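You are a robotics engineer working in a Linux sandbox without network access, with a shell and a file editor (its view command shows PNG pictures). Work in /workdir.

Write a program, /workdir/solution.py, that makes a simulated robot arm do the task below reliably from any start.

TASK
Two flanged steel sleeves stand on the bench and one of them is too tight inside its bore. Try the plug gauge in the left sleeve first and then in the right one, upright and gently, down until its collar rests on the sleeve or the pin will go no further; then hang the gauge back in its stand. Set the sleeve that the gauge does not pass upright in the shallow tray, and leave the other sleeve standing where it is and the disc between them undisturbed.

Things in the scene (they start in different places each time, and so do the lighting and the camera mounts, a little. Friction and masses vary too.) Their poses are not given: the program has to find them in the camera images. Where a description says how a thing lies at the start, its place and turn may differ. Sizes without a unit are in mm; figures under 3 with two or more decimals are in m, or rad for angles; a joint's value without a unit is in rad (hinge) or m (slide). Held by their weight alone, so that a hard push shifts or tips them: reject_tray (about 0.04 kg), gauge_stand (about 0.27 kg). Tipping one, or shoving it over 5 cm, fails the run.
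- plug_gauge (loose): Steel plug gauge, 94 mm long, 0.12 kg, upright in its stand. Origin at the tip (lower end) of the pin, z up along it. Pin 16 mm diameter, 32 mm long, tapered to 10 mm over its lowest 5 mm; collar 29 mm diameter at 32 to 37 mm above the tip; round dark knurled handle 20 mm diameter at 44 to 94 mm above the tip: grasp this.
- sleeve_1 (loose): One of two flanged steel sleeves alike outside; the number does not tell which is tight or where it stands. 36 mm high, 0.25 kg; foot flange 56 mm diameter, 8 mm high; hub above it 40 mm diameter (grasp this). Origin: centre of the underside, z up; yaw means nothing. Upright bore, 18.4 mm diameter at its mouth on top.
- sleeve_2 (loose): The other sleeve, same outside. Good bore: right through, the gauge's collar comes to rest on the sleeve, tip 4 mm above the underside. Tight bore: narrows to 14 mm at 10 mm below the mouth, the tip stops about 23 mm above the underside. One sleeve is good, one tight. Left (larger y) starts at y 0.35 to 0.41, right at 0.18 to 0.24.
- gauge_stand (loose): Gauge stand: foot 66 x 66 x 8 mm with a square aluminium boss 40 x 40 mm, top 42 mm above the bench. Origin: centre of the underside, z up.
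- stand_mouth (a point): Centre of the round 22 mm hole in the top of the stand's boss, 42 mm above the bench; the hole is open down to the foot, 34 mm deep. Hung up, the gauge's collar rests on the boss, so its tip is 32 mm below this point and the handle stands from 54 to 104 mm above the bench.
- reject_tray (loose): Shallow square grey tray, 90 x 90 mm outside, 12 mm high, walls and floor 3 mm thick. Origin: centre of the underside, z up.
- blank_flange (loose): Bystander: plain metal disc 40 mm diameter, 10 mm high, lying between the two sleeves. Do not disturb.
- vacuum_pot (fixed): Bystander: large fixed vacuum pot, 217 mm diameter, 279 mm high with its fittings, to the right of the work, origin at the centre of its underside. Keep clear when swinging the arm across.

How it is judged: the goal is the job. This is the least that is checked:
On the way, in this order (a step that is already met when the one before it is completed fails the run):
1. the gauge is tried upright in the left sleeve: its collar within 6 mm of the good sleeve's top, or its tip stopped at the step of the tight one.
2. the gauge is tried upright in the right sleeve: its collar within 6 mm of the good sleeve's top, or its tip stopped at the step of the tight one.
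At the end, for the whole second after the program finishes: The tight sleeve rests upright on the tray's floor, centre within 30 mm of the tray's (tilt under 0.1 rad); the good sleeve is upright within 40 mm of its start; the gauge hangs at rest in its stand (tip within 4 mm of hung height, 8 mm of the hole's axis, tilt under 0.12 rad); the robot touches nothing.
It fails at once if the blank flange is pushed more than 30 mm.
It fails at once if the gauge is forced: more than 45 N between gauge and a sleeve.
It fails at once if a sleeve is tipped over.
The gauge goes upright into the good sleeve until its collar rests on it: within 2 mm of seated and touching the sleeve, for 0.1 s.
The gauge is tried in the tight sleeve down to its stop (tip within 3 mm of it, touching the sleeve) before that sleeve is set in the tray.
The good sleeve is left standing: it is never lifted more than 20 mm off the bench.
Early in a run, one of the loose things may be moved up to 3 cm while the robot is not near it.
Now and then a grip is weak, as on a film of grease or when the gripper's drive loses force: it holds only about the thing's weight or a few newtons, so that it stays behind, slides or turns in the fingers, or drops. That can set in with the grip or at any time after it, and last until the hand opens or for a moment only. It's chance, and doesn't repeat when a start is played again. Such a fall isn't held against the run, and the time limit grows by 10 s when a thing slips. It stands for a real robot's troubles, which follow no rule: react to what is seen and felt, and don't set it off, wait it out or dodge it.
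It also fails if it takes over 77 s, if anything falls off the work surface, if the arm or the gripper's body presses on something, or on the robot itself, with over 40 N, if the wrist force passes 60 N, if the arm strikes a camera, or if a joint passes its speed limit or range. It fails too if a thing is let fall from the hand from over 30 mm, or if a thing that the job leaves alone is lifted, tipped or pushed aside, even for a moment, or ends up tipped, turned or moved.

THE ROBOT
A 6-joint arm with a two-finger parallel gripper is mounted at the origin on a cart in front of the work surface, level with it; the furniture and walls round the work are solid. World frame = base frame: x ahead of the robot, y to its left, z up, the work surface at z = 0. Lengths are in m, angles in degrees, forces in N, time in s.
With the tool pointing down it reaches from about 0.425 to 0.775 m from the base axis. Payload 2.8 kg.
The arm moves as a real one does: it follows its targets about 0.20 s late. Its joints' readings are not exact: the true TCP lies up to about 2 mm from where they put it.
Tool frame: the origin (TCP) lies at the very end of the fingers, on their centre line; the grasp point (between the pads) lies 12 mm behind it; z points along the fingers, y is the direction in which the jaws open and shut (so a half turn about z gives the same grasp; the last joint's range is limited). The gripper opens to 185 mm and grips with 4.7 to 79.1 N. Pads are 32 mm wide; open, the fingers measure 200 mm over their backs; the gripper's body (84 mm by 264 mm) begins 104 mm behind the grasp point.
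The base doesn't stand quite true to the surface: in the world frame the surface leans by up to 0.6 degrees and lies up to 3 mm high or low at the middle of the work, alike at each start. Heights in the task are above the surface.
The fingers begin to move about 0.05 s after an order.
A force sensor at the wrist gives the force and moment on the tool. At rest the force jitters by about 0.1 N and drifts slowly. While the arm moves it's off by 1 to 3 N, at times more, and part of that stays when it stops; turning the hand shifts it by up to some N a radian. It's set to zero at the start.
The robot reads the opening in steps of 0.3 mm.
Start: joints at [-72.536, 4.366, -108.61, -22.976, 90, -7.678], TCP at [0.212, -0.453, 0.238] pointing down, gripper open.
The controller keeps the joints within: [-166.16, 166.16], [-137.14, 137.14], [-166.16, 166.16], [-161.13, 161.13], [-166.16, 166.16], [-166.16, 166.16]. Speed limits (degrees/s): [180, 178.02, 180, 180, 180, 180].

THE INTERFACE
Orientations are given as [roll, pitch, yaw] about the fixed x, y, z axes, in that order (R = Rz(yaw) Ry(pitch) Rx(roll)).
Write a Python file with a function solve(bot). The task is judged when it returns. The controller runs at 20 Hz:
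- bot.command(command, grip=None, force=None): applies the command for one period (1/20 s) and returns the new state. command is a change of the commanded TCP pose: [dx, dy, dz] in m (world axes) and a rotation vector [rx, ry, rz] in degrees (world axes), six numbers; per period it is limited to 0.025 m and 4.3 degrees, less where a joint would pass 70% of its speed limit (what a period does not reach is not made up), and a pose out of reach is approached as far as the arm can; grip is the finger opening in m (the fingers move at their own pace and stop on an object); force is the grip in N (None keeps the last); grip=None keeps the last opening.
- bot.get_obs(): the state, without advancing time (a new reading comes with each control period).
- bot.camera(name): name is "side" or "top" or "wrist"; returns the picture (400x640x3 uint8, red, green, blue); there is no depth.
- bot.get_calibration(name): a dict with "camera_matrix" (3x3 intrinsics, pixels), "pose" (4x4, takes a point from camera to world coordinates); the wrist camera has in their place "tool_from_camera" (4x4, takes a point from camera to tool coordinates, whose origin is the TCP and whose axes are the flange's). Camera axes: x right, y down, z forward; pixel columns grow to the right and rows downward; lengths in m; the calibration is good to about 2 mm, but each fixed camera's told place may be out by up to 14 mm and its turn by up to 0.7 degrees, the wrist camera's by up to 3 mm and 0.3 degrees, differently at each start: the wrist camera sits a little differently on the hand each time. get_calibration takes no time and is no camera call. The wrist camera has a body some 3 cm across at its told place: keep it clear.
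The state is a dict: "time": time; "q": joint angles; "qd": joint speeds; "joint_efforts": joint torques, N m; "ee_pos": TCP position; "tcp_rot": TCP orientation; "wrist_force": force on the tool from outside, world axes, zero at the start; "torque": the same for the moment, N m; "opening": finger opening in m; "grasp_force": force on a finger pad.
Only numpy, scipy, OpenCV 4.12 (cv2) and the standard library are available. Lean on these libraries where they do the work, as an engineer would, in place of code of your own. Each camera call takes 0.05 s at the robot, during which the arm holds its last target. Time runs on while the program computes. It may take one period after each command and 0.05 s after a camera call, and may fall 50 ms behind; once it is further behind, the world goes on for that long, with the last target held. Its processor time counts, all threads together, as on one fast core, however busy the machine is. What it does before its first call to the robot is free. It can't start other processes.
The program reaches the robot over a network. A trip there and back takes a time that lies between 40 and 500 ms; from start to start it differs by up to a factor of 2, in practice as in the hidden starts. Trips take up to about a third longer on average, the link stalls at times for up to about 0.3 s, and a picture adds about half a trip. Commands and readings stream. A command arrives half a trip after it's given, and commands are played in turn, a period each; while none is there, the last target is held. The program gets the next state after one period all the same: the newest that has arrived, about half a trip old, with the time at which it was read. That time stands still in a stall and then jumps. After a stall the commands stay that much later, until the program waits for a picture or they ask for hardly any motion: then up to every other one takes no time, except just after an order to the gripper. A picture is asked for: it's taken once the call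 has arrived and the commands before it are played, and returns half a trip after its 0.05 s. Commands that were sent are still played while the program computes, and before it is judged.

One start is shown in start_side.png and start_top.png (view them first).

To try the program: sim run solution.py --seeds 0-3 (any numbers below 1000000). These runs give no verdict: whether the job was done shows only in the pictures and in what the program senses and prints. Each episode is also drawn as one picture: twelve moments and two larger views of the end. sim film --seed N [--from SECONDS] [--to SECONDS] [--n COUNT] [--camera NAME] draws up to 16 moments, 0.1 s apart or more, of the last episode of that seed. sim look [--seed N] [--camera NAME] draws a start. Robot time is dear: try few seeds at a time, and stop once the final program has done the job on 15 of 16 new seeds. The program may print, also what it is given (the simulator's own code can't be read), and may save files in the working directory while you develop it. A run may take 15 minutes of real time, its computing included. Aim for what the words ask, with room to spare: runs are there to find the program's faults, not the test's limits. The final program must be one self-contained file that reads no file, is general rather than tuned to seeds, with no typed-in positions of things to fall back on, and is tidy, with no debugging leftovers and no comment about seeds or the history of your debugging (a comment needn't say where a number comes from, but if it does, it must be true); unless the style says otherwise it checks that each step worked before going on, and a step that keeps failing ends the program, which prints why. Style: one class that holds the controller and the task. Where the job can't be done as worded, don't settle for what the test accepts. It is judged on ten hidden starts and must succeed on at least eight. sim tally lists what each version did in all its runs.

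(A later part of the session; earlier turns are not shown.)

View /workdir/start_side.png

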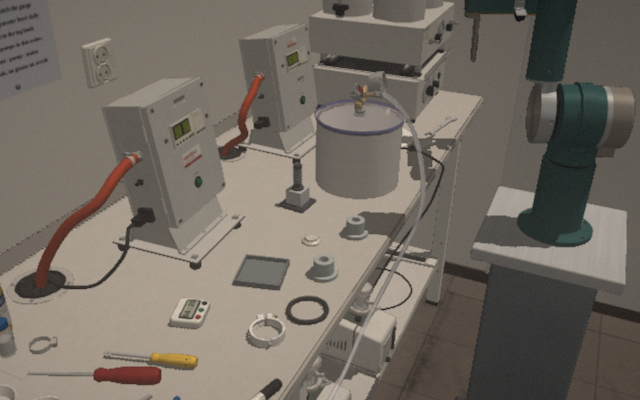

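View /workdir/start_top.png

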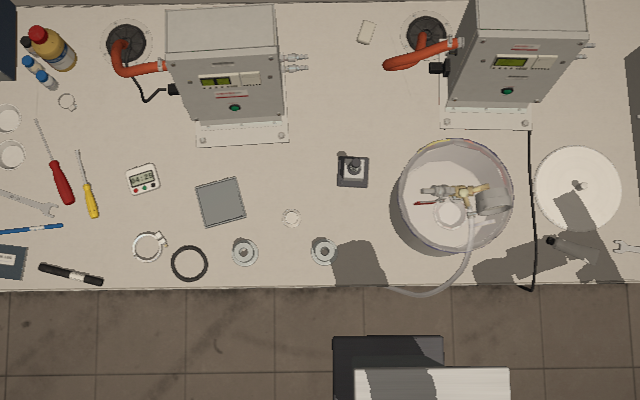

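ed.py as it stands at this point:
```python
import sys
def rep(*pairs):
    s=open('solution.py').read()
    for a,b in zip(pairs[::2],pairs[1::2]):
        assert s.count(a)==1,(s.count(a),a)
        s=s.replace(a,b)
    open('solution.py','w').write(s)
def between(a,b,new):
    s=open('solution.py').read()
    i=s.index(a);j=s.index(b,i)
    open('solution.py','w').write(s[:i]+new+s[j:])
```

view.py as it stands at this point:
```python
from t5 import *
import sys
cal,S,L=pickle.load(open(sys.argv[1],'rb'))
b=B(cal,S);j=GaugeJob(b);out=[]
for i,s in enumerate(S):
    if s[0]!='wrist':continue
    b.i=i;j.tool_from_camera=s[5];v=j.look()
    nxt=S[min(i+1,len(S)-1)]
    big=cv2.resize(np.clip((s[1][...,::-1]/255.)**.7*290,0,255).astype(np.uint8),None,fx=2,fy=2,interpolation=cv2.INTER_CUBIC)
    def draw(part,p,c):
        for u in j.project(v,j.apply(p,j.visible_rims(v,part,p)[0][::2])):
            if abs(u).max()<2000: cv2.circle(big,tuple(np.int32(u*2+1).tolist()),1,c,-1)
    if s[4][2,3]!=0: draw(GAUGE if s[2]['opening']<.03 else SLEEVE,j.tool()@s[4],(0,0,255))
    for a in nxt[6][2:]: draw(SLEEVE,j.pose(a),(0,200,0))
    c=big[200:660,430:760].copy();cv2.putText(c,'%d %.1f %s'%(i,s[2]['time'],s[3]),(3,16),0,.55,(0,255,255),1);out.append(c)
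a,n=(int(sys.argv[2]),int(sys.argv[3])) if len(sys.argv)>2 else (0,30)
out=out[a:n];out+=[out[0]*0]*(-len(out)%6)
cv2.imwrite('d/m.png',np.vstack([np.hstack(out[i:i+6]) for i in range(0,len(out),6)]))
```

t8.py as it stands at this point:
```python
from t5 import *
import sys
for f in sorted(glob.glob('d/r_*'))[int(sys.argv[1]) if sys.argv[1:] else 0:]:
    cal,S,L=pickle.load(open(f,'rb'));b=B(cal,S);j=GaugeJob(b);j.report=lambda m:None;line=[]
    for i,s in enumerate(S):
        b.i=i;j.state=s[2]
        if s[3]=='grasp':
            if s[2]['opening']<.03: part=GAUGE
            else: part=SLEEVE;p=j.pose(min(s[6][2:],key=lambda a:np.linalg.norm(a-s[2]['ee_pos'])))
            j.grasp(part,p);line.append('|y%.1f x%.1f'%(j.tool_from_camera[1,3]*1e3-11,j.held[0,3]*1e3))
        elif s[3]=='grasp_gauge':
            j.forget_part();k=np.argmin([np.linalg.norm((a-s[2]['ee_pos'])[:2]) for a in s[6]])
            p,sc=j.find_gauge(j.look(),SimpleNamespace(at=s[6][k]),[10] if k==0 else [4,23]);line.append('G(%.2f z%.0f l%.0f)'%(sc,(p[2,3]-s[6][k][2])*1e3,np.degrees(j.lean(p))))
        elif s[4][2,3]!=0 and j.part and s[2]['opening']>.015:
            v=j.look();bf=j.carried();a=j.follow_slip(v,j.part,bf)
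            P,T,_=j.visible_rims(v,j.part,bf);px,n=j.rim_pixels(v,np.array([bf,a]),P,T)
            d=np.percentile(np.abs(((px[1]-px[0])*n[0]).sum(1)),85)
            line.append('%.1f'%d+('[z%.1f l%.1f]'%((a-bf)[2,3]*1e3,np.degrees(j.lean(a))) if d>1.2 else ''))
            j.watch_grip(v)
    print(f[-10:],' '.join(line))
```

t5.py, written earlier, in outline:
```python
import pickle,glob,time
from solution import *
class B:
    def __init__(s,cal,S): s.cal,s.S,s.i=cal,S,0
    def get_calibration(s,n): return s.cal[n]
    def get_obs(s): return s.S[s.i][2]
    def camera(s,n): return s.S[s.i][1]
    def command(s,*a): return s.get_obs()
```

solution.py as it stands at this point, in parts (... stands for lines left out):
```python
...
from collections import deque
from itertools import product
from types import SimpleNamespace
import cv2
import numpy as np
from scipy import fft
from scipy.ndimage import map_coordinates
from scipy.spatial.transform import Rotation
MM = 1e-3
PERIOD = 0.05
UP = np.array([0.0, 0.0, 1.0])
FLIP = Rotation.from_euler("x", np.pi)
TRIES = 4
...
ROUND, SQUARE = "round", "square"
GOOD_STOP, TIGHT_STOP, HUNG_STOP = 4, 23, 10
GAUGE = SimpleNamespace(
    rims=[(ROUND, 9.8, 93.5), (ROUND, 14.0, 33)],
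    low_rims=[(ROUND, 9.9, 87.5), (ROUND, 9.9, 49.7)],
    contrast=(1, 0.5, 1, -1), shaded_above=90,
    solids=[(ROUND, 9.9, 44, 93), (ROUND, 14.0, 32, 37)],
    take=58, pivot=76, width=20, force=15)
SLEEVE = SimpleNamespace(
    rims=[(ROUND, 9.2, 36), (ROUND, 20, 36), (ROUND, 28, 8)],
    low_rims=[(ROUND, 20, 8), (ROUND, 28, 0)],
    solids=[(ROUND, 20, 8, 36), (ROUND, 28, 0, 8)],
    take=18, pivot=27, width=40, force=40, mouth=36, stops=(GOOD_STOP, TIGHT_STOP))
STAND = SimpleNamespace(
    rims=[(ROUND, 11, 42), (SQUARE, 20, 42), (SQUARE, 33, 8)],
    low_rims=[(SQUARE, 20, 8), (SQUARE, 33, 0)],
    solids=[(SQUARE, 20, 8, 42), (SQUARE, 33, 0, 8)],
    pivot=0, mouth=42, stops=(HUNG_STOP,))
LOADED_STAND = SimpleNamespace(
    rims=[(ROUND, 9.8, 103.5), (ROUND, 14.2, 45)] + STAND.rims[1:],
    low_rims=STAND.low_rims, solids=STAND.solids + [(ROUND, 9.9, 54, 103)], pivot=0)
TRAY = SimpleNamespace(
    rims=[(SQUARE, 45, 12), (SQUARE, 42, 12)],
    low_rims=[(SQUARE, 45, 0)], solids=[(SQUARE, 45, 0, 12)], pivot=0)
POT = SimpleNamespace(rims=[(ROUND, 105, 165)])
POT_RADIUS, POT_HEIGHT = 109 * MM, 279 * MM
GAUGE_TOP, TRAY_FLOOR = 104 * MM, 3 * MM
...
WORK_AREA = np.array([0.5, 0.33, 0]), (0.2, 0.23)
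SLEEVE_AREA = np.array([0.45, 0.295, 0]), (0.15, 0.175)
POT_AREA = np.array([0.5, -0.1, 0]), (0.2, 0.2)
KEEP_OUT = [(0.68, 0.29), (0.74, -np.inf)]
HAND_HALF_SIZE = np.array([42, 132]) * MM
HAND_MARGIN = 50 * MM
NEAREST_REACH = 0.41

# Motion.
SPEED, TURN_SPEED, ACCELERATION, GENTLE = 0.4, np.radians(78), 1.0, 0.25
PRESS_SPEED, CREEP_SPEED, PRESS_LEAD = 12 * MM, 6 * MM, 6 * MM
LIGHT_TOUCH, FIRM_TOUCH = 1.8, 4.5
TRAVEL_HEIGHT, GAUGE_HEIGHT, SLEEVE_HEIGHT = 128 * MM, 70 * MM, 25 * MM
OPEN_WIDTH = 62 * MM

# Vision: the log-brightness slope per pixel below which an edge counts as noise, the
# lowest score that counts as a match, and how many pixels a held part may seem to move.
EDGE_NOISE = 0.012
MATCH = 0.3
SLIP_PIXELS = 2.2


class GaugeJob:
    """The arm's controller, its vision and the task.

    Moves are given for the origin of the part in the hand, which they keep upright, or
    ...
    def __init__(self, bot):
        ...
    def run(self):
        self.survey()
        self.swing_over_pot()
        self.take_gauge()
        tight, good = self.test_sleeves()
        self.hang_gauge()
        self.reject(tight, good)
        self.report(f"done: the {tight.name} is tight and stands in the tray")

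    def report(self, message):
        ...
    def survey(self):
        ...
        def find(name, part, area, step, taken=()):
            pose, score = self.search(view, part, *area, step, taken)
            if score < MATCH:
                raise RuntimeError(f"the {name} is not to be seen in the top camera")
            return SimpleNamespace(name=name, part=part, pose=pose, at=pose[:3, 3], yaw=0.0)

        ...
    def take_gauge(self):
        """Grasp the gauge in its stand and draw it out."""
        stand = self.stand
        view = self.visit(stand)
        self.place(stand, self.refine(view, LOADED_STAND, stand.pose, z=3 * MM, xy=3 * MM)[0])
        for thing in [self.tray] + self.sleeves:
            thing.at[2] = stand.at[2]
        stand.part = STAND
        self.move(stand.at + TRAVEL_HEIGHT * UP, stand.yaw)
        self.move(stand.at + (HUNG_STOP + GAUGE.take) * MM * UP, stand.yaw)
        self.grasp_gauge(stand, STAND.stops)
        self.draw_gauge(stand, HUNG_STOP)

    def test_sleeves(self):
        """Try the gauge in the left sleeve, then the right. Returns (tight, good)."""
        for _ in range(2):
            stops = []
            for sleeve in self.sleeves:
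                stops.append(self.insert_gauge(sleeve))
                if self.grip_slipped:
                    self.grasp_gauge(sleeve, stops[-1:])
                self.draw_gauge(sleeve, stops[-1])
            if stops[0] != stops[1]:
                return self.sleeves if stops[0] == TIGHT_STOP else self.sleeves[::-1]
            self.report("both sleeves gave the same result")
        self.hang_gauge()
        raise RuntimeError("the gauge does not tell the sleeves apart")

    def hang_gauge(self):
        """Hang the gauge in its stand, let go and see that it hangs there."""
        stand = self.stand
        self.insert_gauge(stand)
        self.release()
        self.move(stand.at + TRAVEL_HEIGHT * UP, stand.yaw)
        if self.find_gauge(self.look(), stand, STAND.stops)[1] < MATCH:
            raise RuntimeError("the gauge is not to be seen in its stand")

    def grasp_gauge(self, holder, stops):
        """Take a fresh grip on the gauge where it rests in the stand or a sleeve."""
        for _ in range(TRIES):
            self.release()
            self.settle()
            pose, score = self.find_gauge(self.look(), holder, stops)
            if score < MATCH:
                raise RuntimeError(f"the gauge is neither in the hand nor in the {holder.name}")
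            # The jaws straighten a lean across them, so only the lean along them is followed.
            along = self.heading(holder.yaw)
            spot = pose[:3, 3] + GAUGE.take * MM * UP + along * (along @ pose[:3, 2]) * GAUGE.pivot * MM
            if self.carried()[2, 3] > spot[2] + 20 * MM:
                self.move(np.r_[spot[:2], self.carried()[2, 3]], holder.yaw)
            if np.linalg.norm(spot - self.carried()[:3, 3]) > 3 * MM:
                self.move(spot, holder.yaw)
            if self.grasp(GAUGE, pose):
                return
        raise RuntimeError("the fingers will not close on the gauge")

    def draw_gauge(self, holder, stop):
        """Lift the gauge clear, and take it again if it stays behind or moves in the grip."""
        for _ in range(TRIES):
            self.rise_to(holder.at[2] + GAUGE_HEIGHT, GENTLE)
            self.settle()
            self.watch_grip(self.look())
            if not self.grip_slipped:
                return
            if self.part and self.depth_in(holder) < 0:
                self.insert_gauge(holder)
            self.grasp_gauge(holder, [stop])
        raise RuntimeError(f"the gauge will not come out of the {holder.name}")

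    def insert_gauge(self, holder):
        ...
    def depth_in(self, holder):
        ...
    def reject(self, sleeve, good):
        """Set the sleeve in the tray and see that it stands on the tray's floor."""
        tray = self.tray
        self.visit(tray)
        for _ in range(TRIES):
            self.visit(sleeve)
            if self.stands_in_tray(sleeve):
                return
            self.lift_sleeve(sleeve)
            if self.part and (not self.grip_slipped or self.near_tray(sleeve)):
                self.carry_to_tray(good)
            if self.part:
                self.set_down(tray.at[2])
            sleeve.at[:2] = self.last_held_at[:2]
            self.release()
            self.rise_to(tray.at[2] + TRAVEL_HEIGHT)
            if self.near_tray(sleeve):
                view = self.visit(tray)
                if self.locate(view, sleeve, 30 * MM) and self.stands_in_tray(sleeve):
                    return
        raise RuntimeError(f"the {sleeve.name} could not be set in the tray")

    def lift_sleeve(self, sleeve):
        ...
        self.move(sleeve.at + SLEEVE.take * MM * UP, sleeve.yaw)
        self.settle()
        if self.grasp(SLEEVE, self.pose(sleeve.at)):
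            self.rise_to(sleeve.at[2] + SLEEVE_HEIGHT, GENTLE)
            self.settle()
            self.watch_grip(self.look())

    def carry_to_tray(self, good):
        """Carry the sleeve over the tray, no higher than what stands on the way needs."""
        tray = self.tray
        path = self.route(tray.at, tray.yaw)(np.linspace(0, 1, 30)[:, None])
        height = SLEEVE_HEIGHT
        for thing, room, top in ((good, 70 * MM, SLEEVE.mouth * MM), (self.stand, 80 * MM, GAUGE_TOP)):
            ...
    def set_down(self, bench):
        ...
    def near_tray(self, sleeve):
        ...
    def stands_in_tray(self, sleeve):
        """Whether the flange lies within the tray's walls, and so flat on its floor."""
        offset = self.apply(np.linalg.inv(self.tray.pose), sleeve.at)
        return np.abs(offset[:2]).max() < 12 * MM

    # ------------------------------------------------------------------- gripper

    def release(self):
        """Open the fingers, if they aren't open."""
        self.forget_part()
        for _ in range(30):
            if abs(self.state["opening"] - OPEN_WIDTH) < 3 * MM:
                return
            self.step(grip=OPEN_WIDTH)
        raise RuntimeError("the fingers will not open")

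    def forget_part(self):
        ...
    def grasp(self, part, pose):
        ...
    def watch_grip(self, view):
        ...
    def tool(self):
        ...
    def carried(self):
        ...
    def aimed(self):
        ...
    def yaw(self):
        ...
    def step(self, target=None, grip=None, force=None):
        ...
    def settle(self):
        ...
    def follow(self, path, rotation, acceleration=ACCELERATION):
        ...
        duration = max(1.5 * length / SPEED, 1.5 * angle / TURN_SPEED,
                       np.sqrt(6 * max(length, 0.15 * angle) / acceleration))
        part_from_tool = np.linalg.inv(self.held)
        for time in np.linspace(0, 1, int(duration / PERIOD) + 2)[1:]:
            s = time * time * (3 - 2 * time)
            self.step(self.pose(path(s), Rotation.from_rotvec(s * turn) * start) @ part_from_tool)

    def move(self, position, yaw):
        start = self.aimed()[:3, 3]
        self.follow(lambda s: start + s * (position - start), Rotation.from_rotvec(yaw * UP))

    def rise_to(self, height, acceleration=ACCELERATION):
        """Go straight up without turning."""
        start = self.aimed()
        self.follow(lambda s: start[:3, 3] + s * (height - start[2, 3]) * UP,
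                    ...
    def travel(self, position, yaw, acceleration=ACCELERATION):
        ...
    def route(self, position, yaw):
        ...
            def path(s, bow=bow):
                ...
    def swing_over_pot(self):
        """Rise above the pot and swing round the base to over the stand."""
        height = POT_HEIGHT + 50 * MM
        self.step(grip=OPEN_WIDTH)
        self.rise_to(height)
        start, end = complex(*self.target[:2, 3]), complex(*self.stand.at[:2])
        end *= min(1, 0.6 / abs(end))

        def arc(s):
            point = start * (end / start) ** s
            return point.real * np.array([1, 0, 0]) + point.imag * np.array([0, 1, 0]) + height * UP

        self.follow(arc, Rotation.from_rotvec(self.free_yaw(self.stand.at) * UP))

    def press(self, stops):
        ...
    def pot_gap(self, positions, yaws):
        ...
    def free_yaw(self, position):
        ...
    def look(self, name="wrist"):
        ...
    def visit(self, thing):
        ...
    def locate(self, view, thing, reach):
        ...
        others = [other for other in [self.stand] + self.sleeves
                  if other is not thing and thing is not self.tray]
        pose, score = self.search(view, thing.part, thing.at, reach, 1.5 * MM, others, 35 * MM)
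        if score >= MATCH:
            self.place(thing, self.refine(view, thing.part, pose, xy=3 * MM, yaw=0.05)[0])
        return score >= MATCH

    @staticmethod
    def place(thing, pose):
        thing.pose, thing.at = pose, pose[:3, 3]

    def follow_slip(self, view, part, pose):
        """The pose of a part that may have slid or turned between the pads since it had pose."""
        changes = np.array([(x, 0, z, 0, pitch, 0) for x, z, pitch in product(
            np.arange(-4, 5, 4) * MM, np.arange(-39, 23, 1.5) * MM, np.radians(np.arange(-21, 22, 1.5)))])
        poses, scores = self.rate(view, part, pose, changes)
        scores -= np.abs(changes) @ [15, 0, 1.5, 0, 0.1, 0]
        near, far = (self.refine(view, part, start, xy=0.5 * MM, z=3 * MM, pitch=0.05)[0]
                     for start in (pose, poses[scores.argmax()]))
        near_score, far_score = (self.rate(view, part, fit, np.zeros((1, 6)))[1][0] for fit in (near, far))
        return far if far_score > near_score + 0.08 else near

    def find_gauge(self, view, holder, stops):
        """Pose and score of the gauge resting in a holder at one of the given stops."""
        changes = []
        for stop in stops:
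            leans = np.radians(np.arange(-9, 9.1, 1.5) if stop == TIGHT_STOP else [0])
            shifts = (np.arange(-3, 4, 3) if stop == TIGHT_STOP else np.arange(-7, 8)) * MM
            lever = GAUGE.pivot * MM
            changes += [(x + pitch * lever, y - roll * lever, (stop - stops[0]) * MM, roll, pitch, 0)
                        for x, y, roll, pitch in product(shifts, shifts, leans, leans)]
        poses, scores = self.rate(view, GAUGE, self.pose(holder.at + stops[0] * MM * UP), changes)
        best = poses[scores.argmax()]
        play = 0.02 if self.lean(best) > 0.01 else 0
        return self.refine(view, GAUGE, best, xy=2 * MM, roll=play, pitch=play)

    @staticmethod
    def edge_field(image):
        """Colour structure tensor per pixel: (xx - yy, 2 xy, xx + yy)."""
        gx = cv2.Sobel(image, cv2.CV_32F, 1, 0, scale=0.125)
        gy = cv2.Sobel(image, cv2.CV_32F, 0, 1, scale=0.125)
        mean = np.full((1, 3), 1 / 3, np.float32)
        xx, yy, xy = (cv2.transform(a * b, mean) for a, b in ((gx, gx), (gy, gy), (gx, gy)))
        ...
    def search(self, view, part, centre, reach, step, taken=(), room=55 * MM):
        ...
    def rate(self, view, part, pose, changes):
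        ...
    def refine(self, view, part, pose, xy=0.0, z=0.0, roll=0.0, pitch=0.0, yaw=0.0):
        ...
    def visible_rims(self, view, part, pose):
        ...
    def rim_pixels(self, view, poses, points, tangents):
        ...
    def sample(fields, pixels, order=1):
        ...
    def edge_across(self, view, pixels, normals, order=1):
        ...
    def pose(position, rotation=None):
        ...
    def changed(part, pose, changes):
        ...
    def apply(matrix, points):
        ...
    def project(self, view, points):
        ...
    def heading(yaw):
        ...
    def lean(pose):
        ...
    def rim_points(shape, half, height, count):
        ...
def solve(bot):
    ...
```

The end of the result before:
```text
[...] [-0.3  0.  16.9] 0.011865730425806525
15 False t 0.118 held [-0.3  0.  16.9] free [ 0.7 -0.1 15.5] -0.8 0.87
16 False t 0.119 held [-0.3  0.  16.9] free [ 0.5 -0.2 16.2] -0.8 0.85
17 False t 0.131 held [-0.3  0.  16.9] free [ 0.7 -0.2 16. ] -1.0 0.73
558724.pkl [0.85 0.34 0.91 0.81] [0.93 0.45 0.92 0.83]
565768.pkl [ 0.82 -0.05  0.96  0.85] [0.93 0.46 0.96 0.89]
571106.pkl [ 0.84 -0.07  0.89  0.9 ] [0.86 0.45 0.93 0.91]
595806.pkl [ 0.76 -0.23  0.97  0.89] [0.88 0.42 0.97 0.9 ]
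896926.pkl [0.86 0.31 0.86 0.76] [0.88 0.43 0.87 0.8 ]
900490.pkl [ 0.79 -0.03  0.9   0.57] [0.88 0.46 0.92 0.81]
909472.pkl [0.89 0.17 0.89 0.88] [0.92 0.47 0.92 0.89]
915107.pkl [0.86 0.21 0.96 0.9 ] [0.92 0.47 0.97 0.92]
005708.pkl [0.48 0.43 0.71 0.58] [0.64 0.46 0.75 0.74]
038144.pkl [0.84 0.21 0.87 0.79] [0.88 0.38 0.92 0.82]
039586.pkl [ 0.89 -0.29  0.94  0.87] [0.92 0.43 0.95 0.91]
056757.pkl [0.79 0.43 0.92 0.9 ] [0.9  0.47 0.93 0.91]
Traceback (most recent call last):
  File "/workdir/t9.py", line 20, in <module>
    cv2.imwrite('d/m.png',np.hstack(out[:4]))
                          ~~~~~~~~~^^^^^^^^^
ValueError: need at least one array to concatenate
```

```bash
cd /workdir; python3 - <<'E'
from ed import *
rep('MATCH = 0.3\n','MATCH, GAUGE_MATCH = 0.3, 0.55\n','STAND.stops)[1] < MATCH','STAND.stops)[1] < GAUGE_MATCH','''            if score < MATCH:
                raise RuntimeError(f"the gauge is neither''','''            if score < GAUGE_MATCH:
                raise RuntimeError(f"the gauge is neither''','lowest score that counts as a match','lowest scores that count as a match')
E
cat > inj.py <<'E'
_cmd=Rec.command
def command(s,c,grip=None,force=None):
    import sys
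    st=[];f=sys._getframe()
    while f: st.append(f.f_code.co_name);f=f.f_back
    j=s.j;d=s.__dict__.setdefault('d',{})
    def fire(k,cond,n,w):
        nonlocal grip
        if k in FAULT and k not in d and cond: d[k]=n;j.report('INJECT '+k)
        if d.get(k,-1)>=0:
            grip=w if d[k]>0 else 0.0; d[k]-=1
    fire('hover','press' in st and j.part is GAUGE,10,.023)
    fire('stay','draw_gauge' in st and 'test_sleeves' in st and j.sleeves and np.linalg.norm((j.target[:3,3]-j.sleeves[1].at)[:2])<.02,32,.023)
    dist=np.linalg.norm((j.target[:3,3]-j.tray.at)[:2]) if j.tray else 1
    fire('carry','carry_to_tray' in st and dist<.13,8,.044)
    fire('wall','carry_to_tray' in st and dist<.035,8,.044)
    return _cmd(s,c,grip,force)
Rec.command=command
E
(cat solution.py devtail.py inj.py; echo "FAULT=['hover','carry']") > devA.py; (cat solution.py devtail.py inj.py; echo "FAULT=['stay','wall']") > devB.py; cat solution.py devtail.py > dev.py
sim run devA.py --seeds 11; sim run devB.py --seeds 12; sim run dev.py --seeds 15
```

```text
seed 11: ran (19.27 s, 0.22 s of it while the program computed)
  peaks (forces smoothed over 0.04 s; joint_speed as a share of its limit): {'wrist_N': 12.77, 'joint_speed': 0.28}
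  printed:
     15.9 s  INJECT hover
     17.2 s  the part has slid 24 mm down in the fingers and leans 4 degrees
     17.2 s  left sleeve: the gauge stops with its tip at 15.5 mm
     17.9 s  stopped: the gauge is neither in the hand nor in the left sleeve
    d/r_1799218439301.pkl
seed 11 drawn, picture: /workdir/pics/film_19_11.png
1 run
seed 12: ran (72.23 s, 0.77 s of it while the program computed)
  peaks (forces smoothed over 0.04 s; joint_speed as a share of its limit): {'wrist_N': 13.48, 'joint_speed': 0.47}
  printed:
     19.4 s  left sleeve: the gauge stops with its tip at 1.8 mm
     28.5 s  right sleeve: the gauge stops with its tip at 20.8 mm
     28.5 s  INJECT stay
     30.5 s  the part has left the fingers
     42.9 s  stand: the gauge stops with its tip at 12.1 mm
     54.0 s  INJECT wall
     55.0 s  the part has left the fingers
     70.8 s  done: the right sleeve is tight and stands in the tray
    d/r_1799218614872.pkl
seed 12 drawn, picture: /workdir/pics/film_20_12.png
1 run
seed 15: ran (56.16 s, 0.58 s of it while the program computed)
  peaks (forces smoothed over 0.04 s; joint_speed as a share of its limit): {'wrist_N': 18.15, 'joint_speed': 0.38}
  printed:
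     18.7 s  left sleeve: the gauge stops with its tip at 21.4 mm
     28.8 s  right sleeve: the gauge stops with its tip at 5.3 mm
     38.9 s  stand: the gauge stops with its tip at 9.9 mm
     54.8 s  done: the left sleeve is tight and stands in the tray
    d/r_1799218739973.pkl
seed 15 drawn, picture: /workdir/pics/film_21_15.png
1 run
```

```bash
cd /workdir; python3 view.py d/r_1799218614872.pkl 10 34; cp d/m.png d/m1.png; python3 view.py d/r_1799218439301.pkl 3 12
```

View /workdir/d/m.png

View /workdir/d/m1.png

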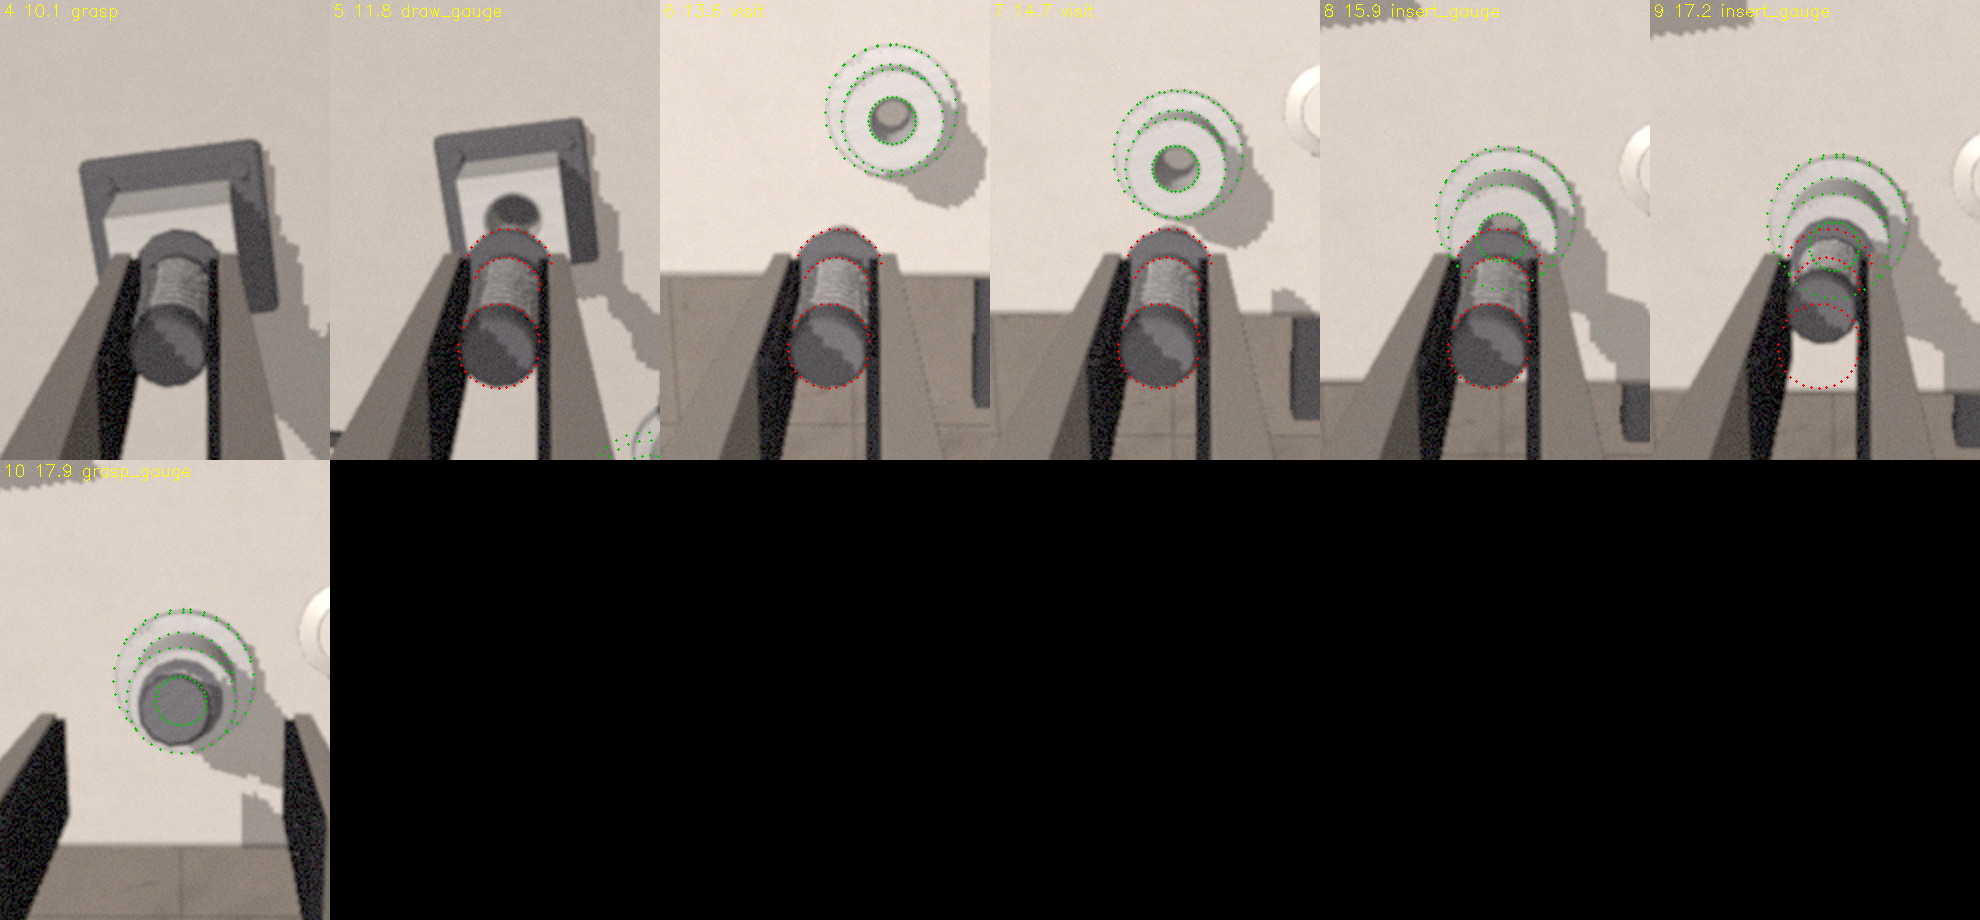

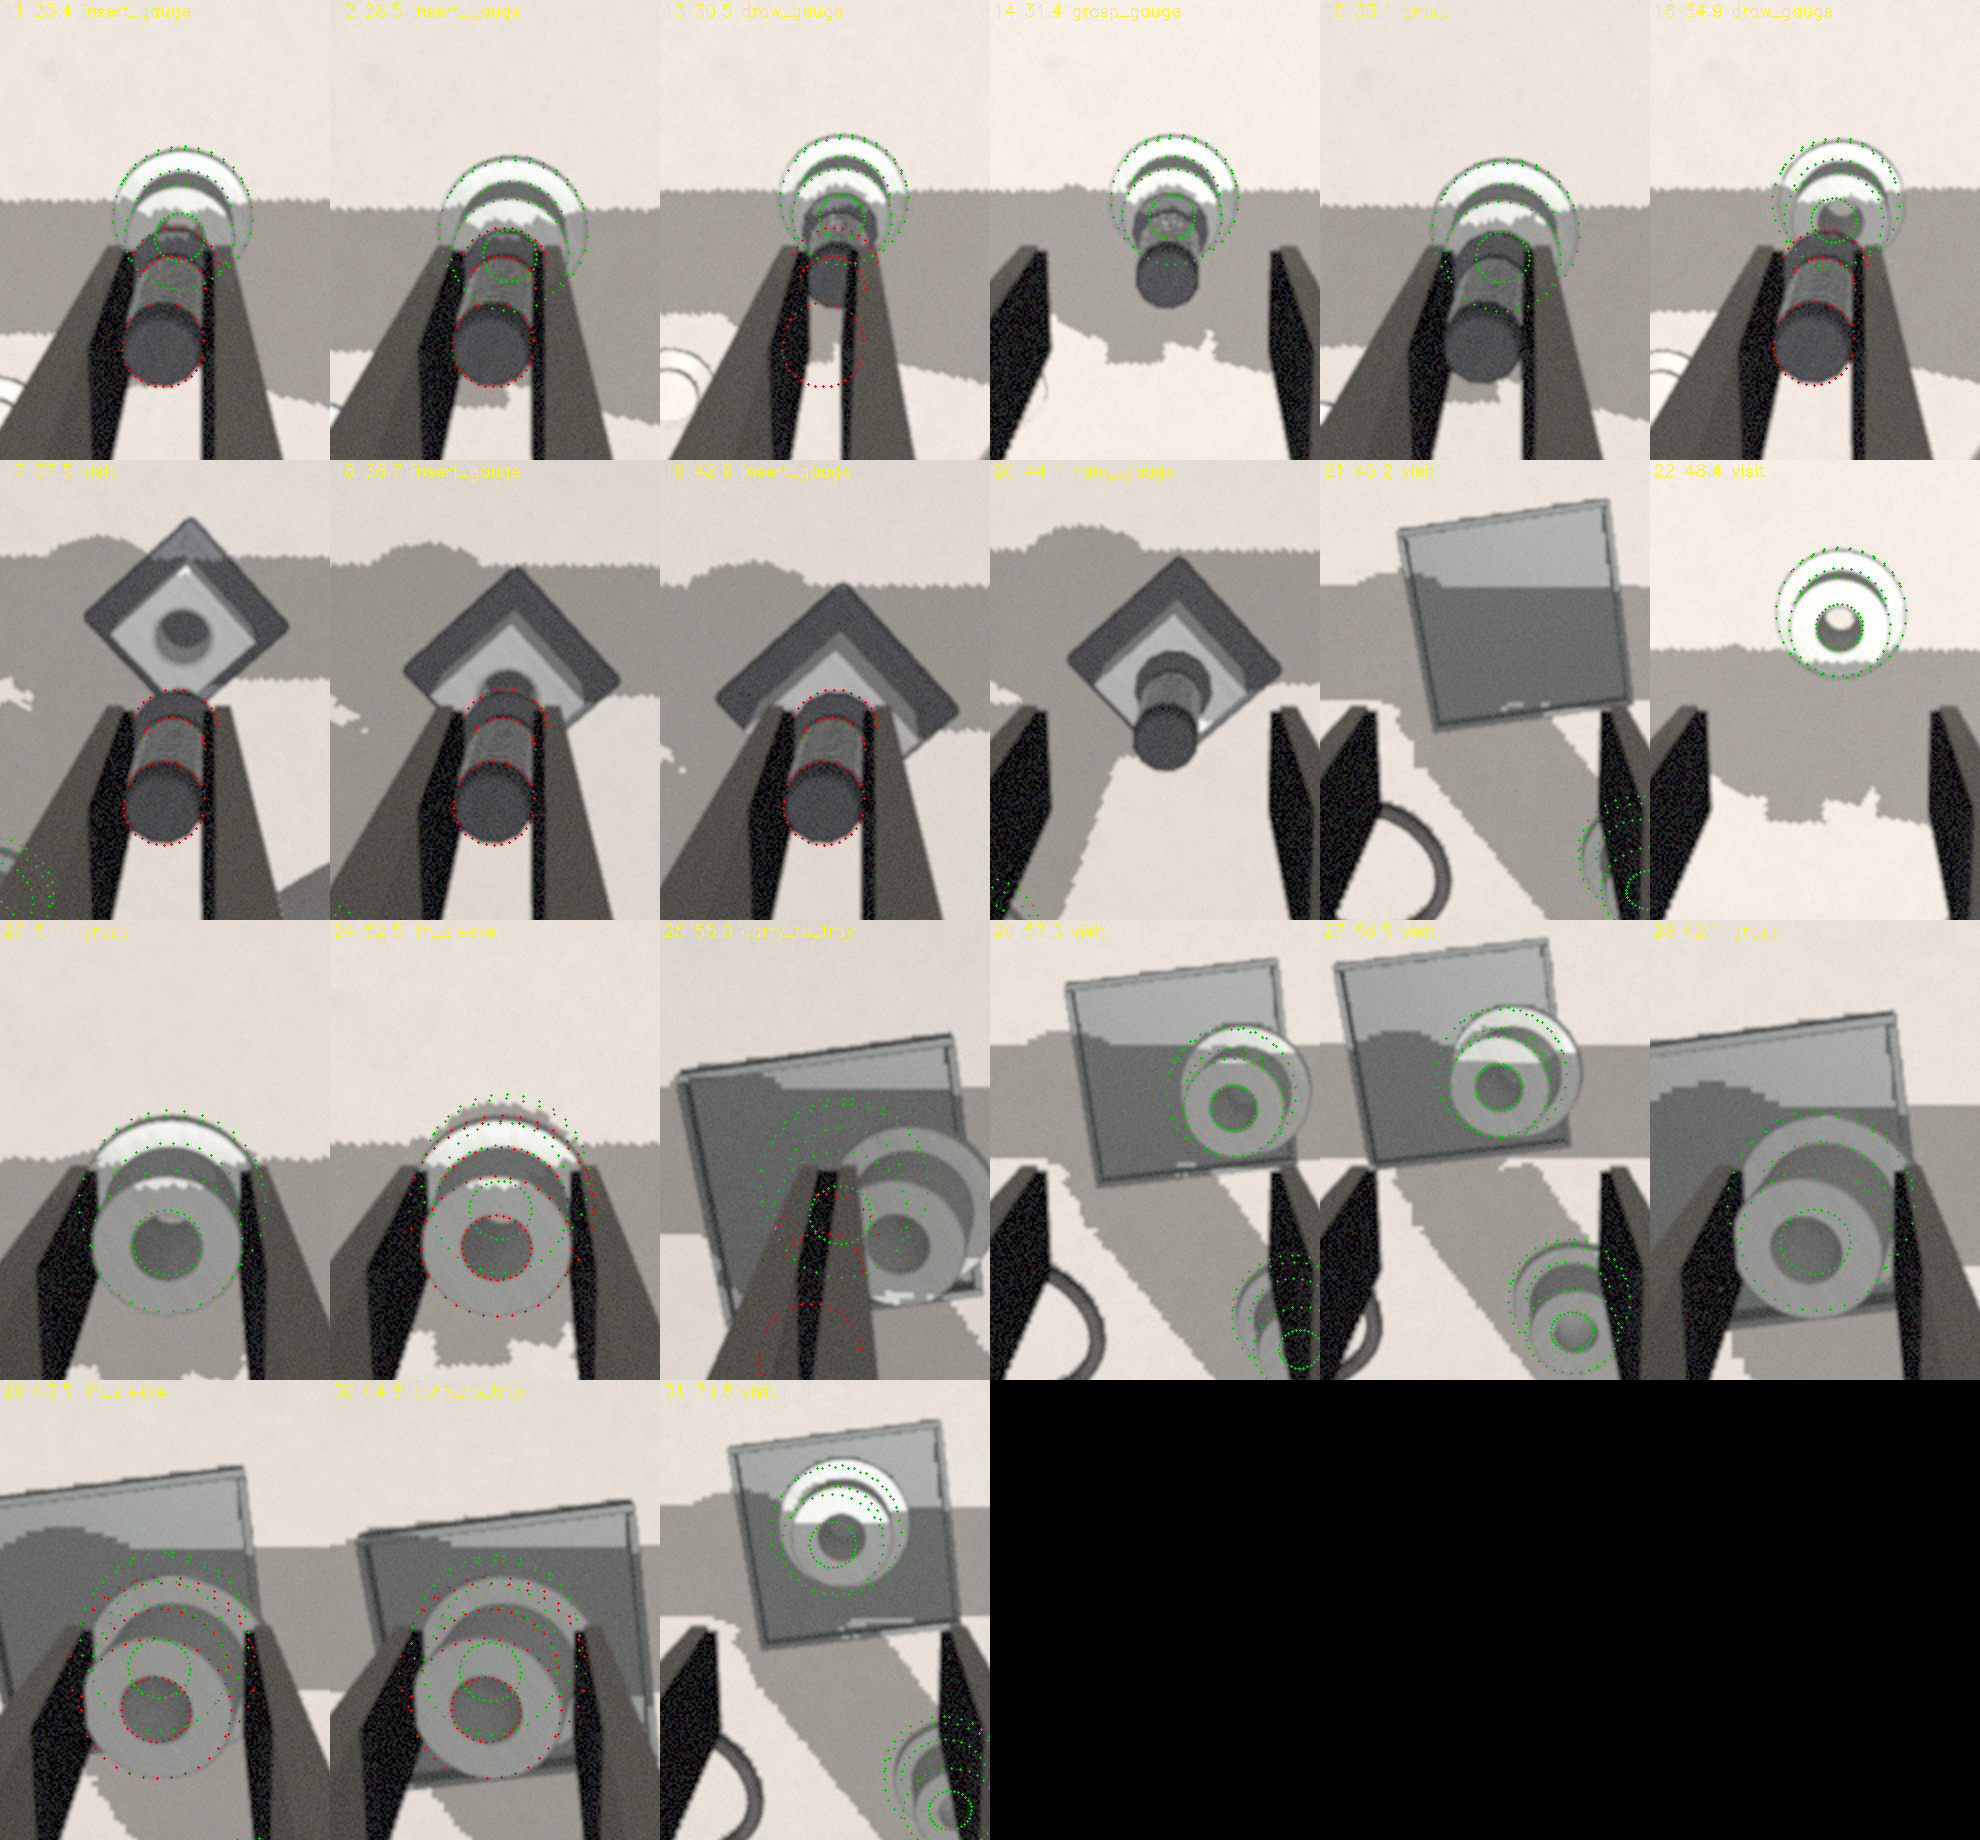

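```bash
cd /workdir; sim film --seed 11 --from 15.9 --to 19.2 --n 12 --camera wrist
```

```text
picture: /workdir/pics/part_0_11.png
```

View /workdir/pics/part_0_11.png

View /workdir/pics/film_19_11.png

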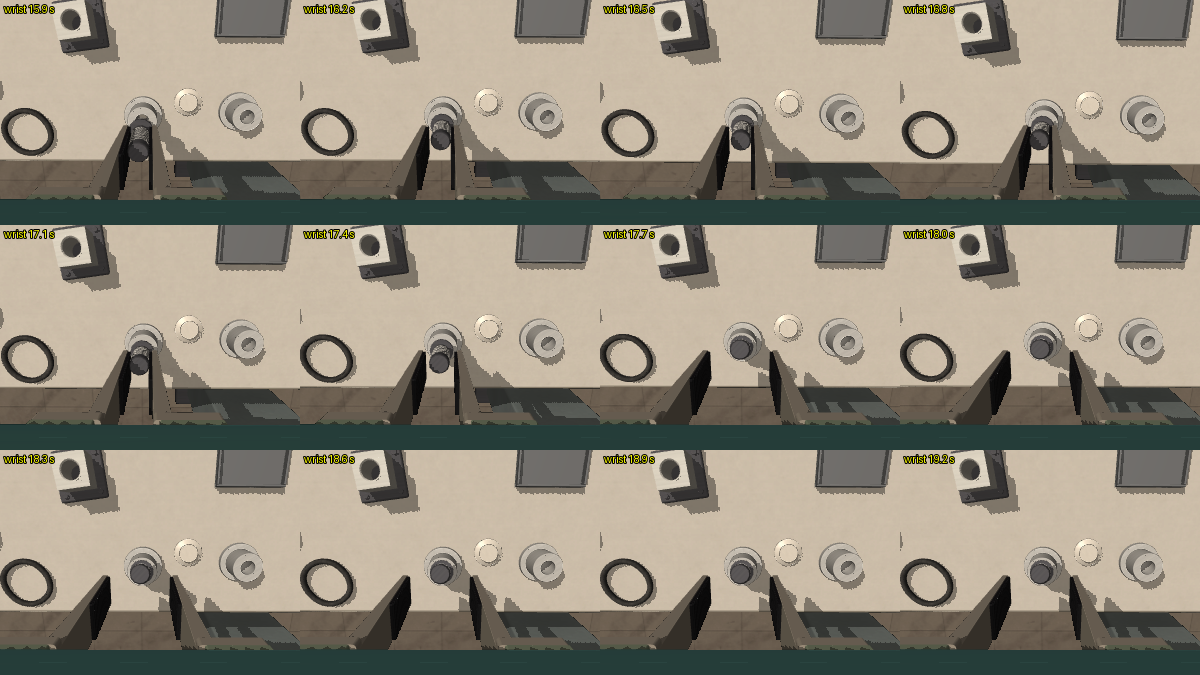

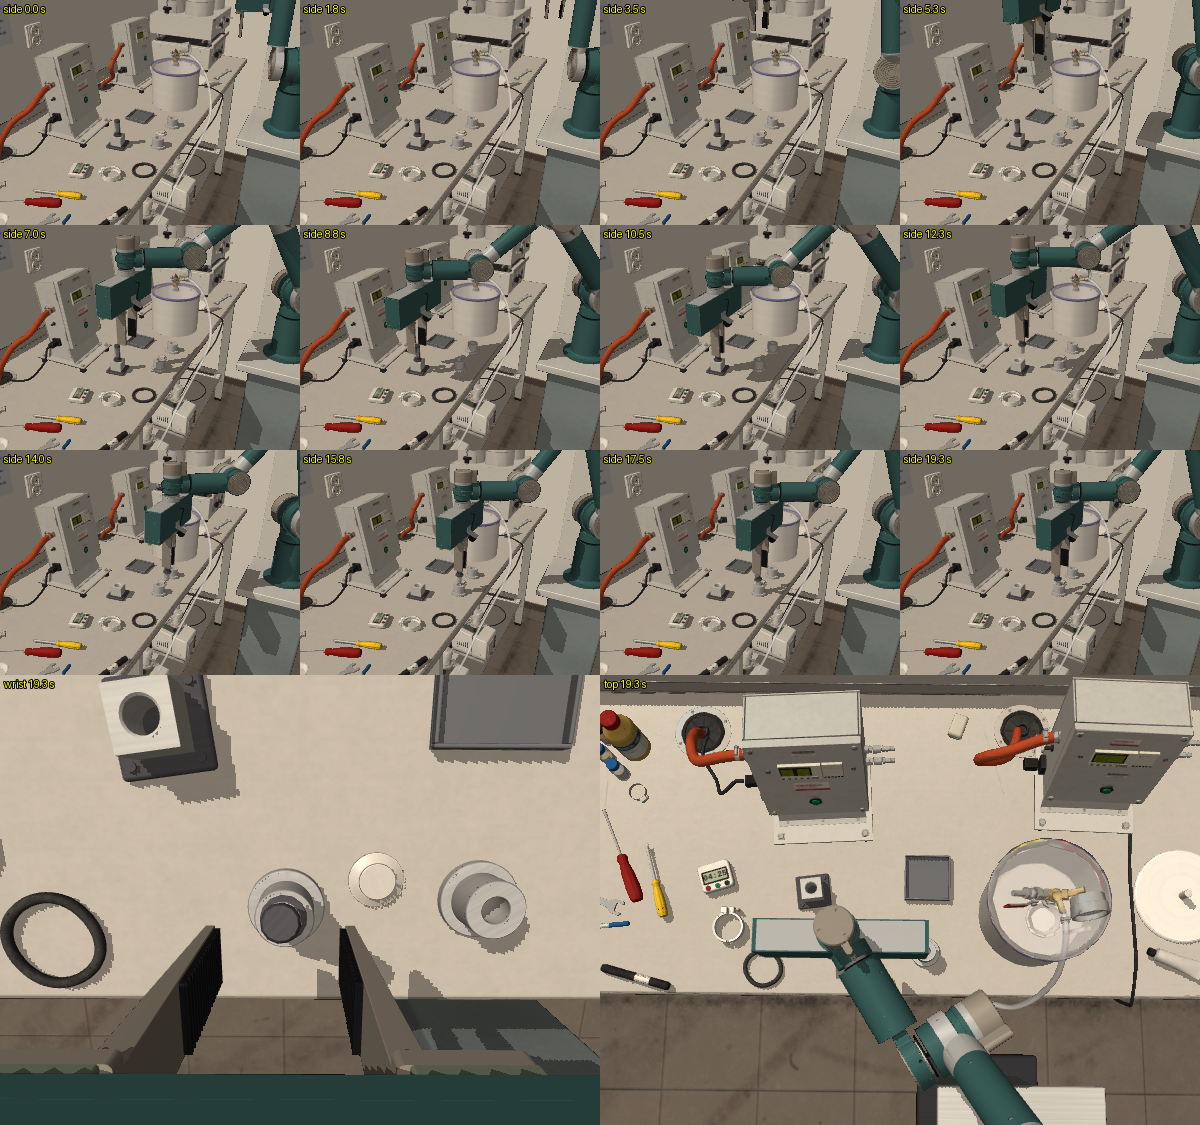

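```bash
cd /workdir; python3 - <<'E'
from ed import *
between('            self.release()\n            self.settle()\n            pose, score','            if self.grasp(GAUGE, pose):','''            self.release(WIDE_OPENING)
            self.settle()
            pose, score = self.find_gauge(self.look(), holder, stops)
            if score < GAUGE_MATCH:
                raise RuntimeError(f"the gauge is neither in the hand nor in the {holder.name}")
            # The jaws straighten a lean across them; the hand follows a lean along them.
            pitch = np.arcsin(self.heading(holder.yaw) @ pose[:3, 2])
            axis = UP * np.cos(pitch) + self.heading(holder.yaw) * np.sin(pitch)
            spot = pose[:3, 3] + GAUGE.take * MM * axis
            if np.linalg.norm(spot - self.carried()[:3, 3]) > 3 * MM or self.lean(self.aimed()) > 0.02:
                self.move(spot, holder.yaw, pitch)
                self.settle()
''')
rep('''        for _ in range(TRIES):
            self.rise_to(holder.at[2] + GAUGE_HEIGHT, GENTLE)
''','''        for _ in range(TRIES):
            if self.lean(self.aimed()) > 0.05:
                self.move(self.aimed()[:3, 3] + MM * UP, holder.yaw)
            self.rise_to(holder.at[2] + GAUGE_HEIGHT, GENTLE)
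''','''    def move(self, position, yaw):
        start = self.aimed()[:3, 3]
        self.follow(lambda s: start + s * (position - start), Rotation.from_rotvec(yaw * UP))''',
'''    def move(self, position, yaw, pitch=0.0):
        start = self.aimed()[:3, 3]
        self.follow(lambda s: start + s * (position - start), Rotation.from_euler("yz", [pitch, yaw]))''',
'def release(self):','def release(self, opening=OPENING):','''"] - OPEN_WIDTH)''','''"] - opening)''','''            self.step(grip=OPEN_WIDTH)
        raise''','''            self.step(grip=opening)
        raise''','self.step(grip=OPEN_WIDTH)','self.step(grip=WIDE_OPENING)','OPEN_WIDTH = 62 * MM','OPENING, WIDE_OPENING = 62 * MM, 84 * MM',
'''        near, far = (self.refine(view, part, start, xy=0.5 * MM, z=3 * MM, pitch=0.05)[0]
                     for start in (pose, poses[scores.argmax()]))
''','''        near = self.refine(view, part, pose, xy=0.5 * MM, z=3 * MM, pitch=0.05)[0]
        far = self.refine(view, part, poses[scores.argmax()], xy=3 * MM, z=10 * MM, pitch=0.1)[0]
''','np.arange(-4, 5, 4) * MM','np.arange(-8, 9, 4) * MM','[15, 0, 1.5, 0, 0.1, 0]','[8, 0, 1.5, 0, 0.1, 0]')
between('        changes = []\n        for stop in stops:','    @staticmethod\n    def edge_field','''        fits = []
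        for stop in stops:
            # Only on the step of the tight bore can it lean; elsewhere its collar lies flat.
            loose = stop == TIGHT_STOP
            leans = np.radians(np.arange(-18, 18.1, 1.5) if loose else [0])
            shifts = (np.arange(-3, 4, 3) if loose else np.arange(-7, 8)) * MM
            lever = GAUGE.pivot * MM
            changes = [(x + np.sin(pitch) * lever, y - np.sin(roll) * lever,
                        (np.cos(np.hypot(roll, pitch)) - 1) * lever, roll, pitch, 0)
                       for x, y, roll, pitch in product(shifts, shifts, leans, leans)]
            poses, scores = self.rate(view, GAUGE, self.pose(holder.at + stop * MM * UP), changes)
            play = 0.02 if loose else 0
            fits.append(self.refine(view, GAUGE, poses[scores.argmax()], xy=2 * MM, roll=play, pitch=play))
        return max(fits, key=lambda fit: fit[1])

''')
E
python3 t8.py; python3 t5.py | grep -v '^   '| tail -15; cat > t10.py <<'E'
from t5 import *
cal,S,L=pickle.load(open('d/r_1799218439301.pkl','rb'));b=B(cal,S);j=GaugeJob(b)
s=S[10];b.i=10;j.tool_from_camera=s[5];v=j.look()
for st in (4,23):
    t=time.time();p,sc=j.find_gauge(v,SimpleNamespace(at=s[6][2]),[st]);print(st,sc,(p[:3,3]-s[6][2])*1e3,np.degrees(p[:2,2]),time.time()-t)
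# empty holders
for f in sorted(glob.glob('d/r_*'))[:10]:
  cal,S,L=pickle.load(open(f,'rb'));b=B(cal,S);j=GaugeJob(b)
  for i,s in enumerate(S):
    if s[3]=='visit' and s[4][2,3]==0 and i>15:
      b.i=i;k=np.argmin([np.linalg.norm((a-s[2]['ee_pos'])[:2]) for a in s[6]])
      if k>1: print(round(j.find_gauge(j.look(),SimpleNamespace(at=s[6][k]),[4,23])[1],2),end=' ')
E
python3 t10.py
```

```text
558724.pkl G(0.98 z10 l0) |y0.7 x-0.9 0.5 0.4 0.5 1.3[z-0.7 l1.3] 0.4 0.2 0.3 0.5 0.3 0.7 0.5 0.7 |y1.0 x-0.5 0.4 0.5
565768.pkl G(0.93 z10 l0) |y0.2 x-1.1 0.3 0.1 0.1 0.4 0.2 0.2 0.2 0.2 0.1 0.2 0.3 0.2 0.7 |y0.2 x-1.7 0.6 0.5
571106.pkl G(0.96 z10 l0) |y1.7 x-0.1 0.3 0.3 0.2 0.6 0.2 0.2 0.2 1.6[z-0.1 l1.5] G(1.00 z23 l2) |y1.5 x-2.3 0.2 0.3 0.5 1.4[z-1.1 l0.2] |y1.6 x-1.2 0.5 0.3
595806.pkl G(0.96 z10 l0) |y0.0 x0.0 G(0.99 z10 l0) |y0.0 x-0.9 0.2 0.2 0.1 0.6 0.3 0.3 0.4 0.6 0.2 0.2 0.2 0.7 |y0.1 x-1.8 0.4 0.4
896926.pkl G(0.97 z10 l0) |y0.3 x-0.6 0.2 0.2 0.1 0.6 0.1 0.2 0.2 0.3 0.2 0.3 0.4 0.7 |y0.3 x-1.4 0.5 0.6
900490.pkl G(0.96 z10 l0) |y-0.2 x-0.6 0.7 0.3 0.3 0.3 2.0[z-1.6 l1.7] 1.1 1.1 1.0 0.8 1.1 1.1 1.2[z-1.4 l1.1] 1.0 |y-0.2 x-0.6 0.4 0.3
909472.pkl G(0.98 z10 l0) |y-0.9 x-0.1 0.3 0.3 0.2 0.5 0.3 0.2 0.2 2.4[z0.0 l2.2] G(1.00 z23 l3) |y-0.8 x-3.7 0.2 0.5 0.3 0.6 |y-0.7 x-1.0 0.4 0.5
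915107.pkl G(0.98 z10 l0) |y1.2 x-0.3 0.5 0.2 0.1 0.7 0.2 0.4 0.4 0.3 0.8 0.5 0.5 0.4 0.9 |y1.3 x-2.0 0.3 0.4
005708.pkl G(1.00 z10 l0) |y3.7 x-0.7 0.4 0.3 0.2 0.3 0.2 1.0 0.2 0.2 0.9 0.3 0.2 1.0 0.2 0.2 1.1
038144.pkl G(0.98 z10 l0) |y1.4 x-0.9 0.2 0.2 0.3 0.5 0.2 0.3 0.2 0.3 1.6[z0.5 l1.4] 0.1 0.3 0.3 0.5 |y1.5 x-1.6 0.6 0.7
039586.pkl G(0.93 z10 l0) |y1.4 x-1.5 0.4 0.3 0.4 0.2 1.1 0.3 0.6 0.5 0.5 0.3 0.5 0.3 0.7 0.3 |y1.4 x-1.0 0.5 0.5
056757.pkl G(0.98 z10 l0) |y0.5 x-1.0 0.3 0.1 0.1 0.7 0.1 0.1 0.1 1.3[z-0.4 l1.2] 0.1 0.1 0.1 0.5 |y0.5 x-1.0 |y0.7 x-0.8 0.6 0.6
439301.pkl G(0.98 z10 l0) |y-0.2 x-0.6 0.6 0.3 0.3 0.3 20.1[z-22.8 l4.0] G(0.63 z23 l14)
614872.pkl G(0.96 z10 l0) |y1.2 x-0.3 0.5 0.2 0.1 0.7 0.2 0.4 0.4 0.2 0.7 G(0.93 z23 l2) |y1.1 x-1.9 0.8 0.8 0.8 1.1 |y1.3 x-2.0 0.4 |y4.1 x-2.5 0.2 0.3
739973.pkl G(0.99 z10 l0) |y3.7 x-0.7 0.4 0.3 0.2 0.3 1.2 0.2 0.3 0.2 0.5 0.3 0.4 0.4 0.7 |y3.9 x-0.6 0.3 0.5
5 False t 0.075 tip [479.6 400.1  43.1] held [-1.2  0.  57.4] free [-0.3 -0.1 58.6] -0.9 0.84
 16.2 s  the part has slid -7 mm down in the fingers and leans 1 degrees
6 True t 0.073 tip [480.5 400.5  21.7] held [-0.1  0.  50.7] free [-0.1 -0.2 50.8] -1.3 0.9
 18.6 s  the part has slid -1 mm down in the fingers and leans 5 degrees
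7 True t 0.074 tip [341.5 242.2  69.6] held [ 4.8  0.  49.6] free [ 4.8  0.1 50.3] -5.4 0.99
8 False t 0.076 tip [370.7 223.7  50.9] held [ 4.8  0.  49.6] free [ 4.9  0.2 49.8] -5.3 0.99
 22.1 s  the part has slid -2 mm down in the fingers and leans 6 degrees
9 True t 0.073 tip [373.5 224.5  38.2] held [ 5.1  0.  47.3] free [ 5.   0.  48.1] -6.0 0.99
10 False t 0.071 tip [507.3 479.4  72.3] held [ 5.1  0.  47.3] free [ 4.4 -0.  49.7] -6.0 0.8
 31.1 s  the part has slid 2 mm down in the fingers and leans 4 degrees
11 True t 0.071 tip [525.  480.7  12.2] held [ 2.3  0.  49.3] free [ 2.1 -0.  50.6] -4.1 1.0
[-0.3  0.  16.9] 0.011865730425806525
15 False t 0.156 held [-0.3  0.  16.9] free [ 0.7 -0.1 15.5] -0.8 0.87
16 False t 0.160 held [-0.3  0.  16.9] free [ 0.5 -0.2 16.2] -0.8 0.85
17 False t 0.157 held [-0.3  0.  16.9] free [ 0.7 -0.2 16. ] -1.0 0.73
4 0.3442622950819672 [2.5 0.3 4. ] [0. 0.] 0.01568317413330078
23 0.63 [-2.  -0.5 23.5] [13.9 -0.9] 0.1152048110961914
0.32 0.2 0.19 0.35 0.14 0.41 0.3 0.26 0.21
```

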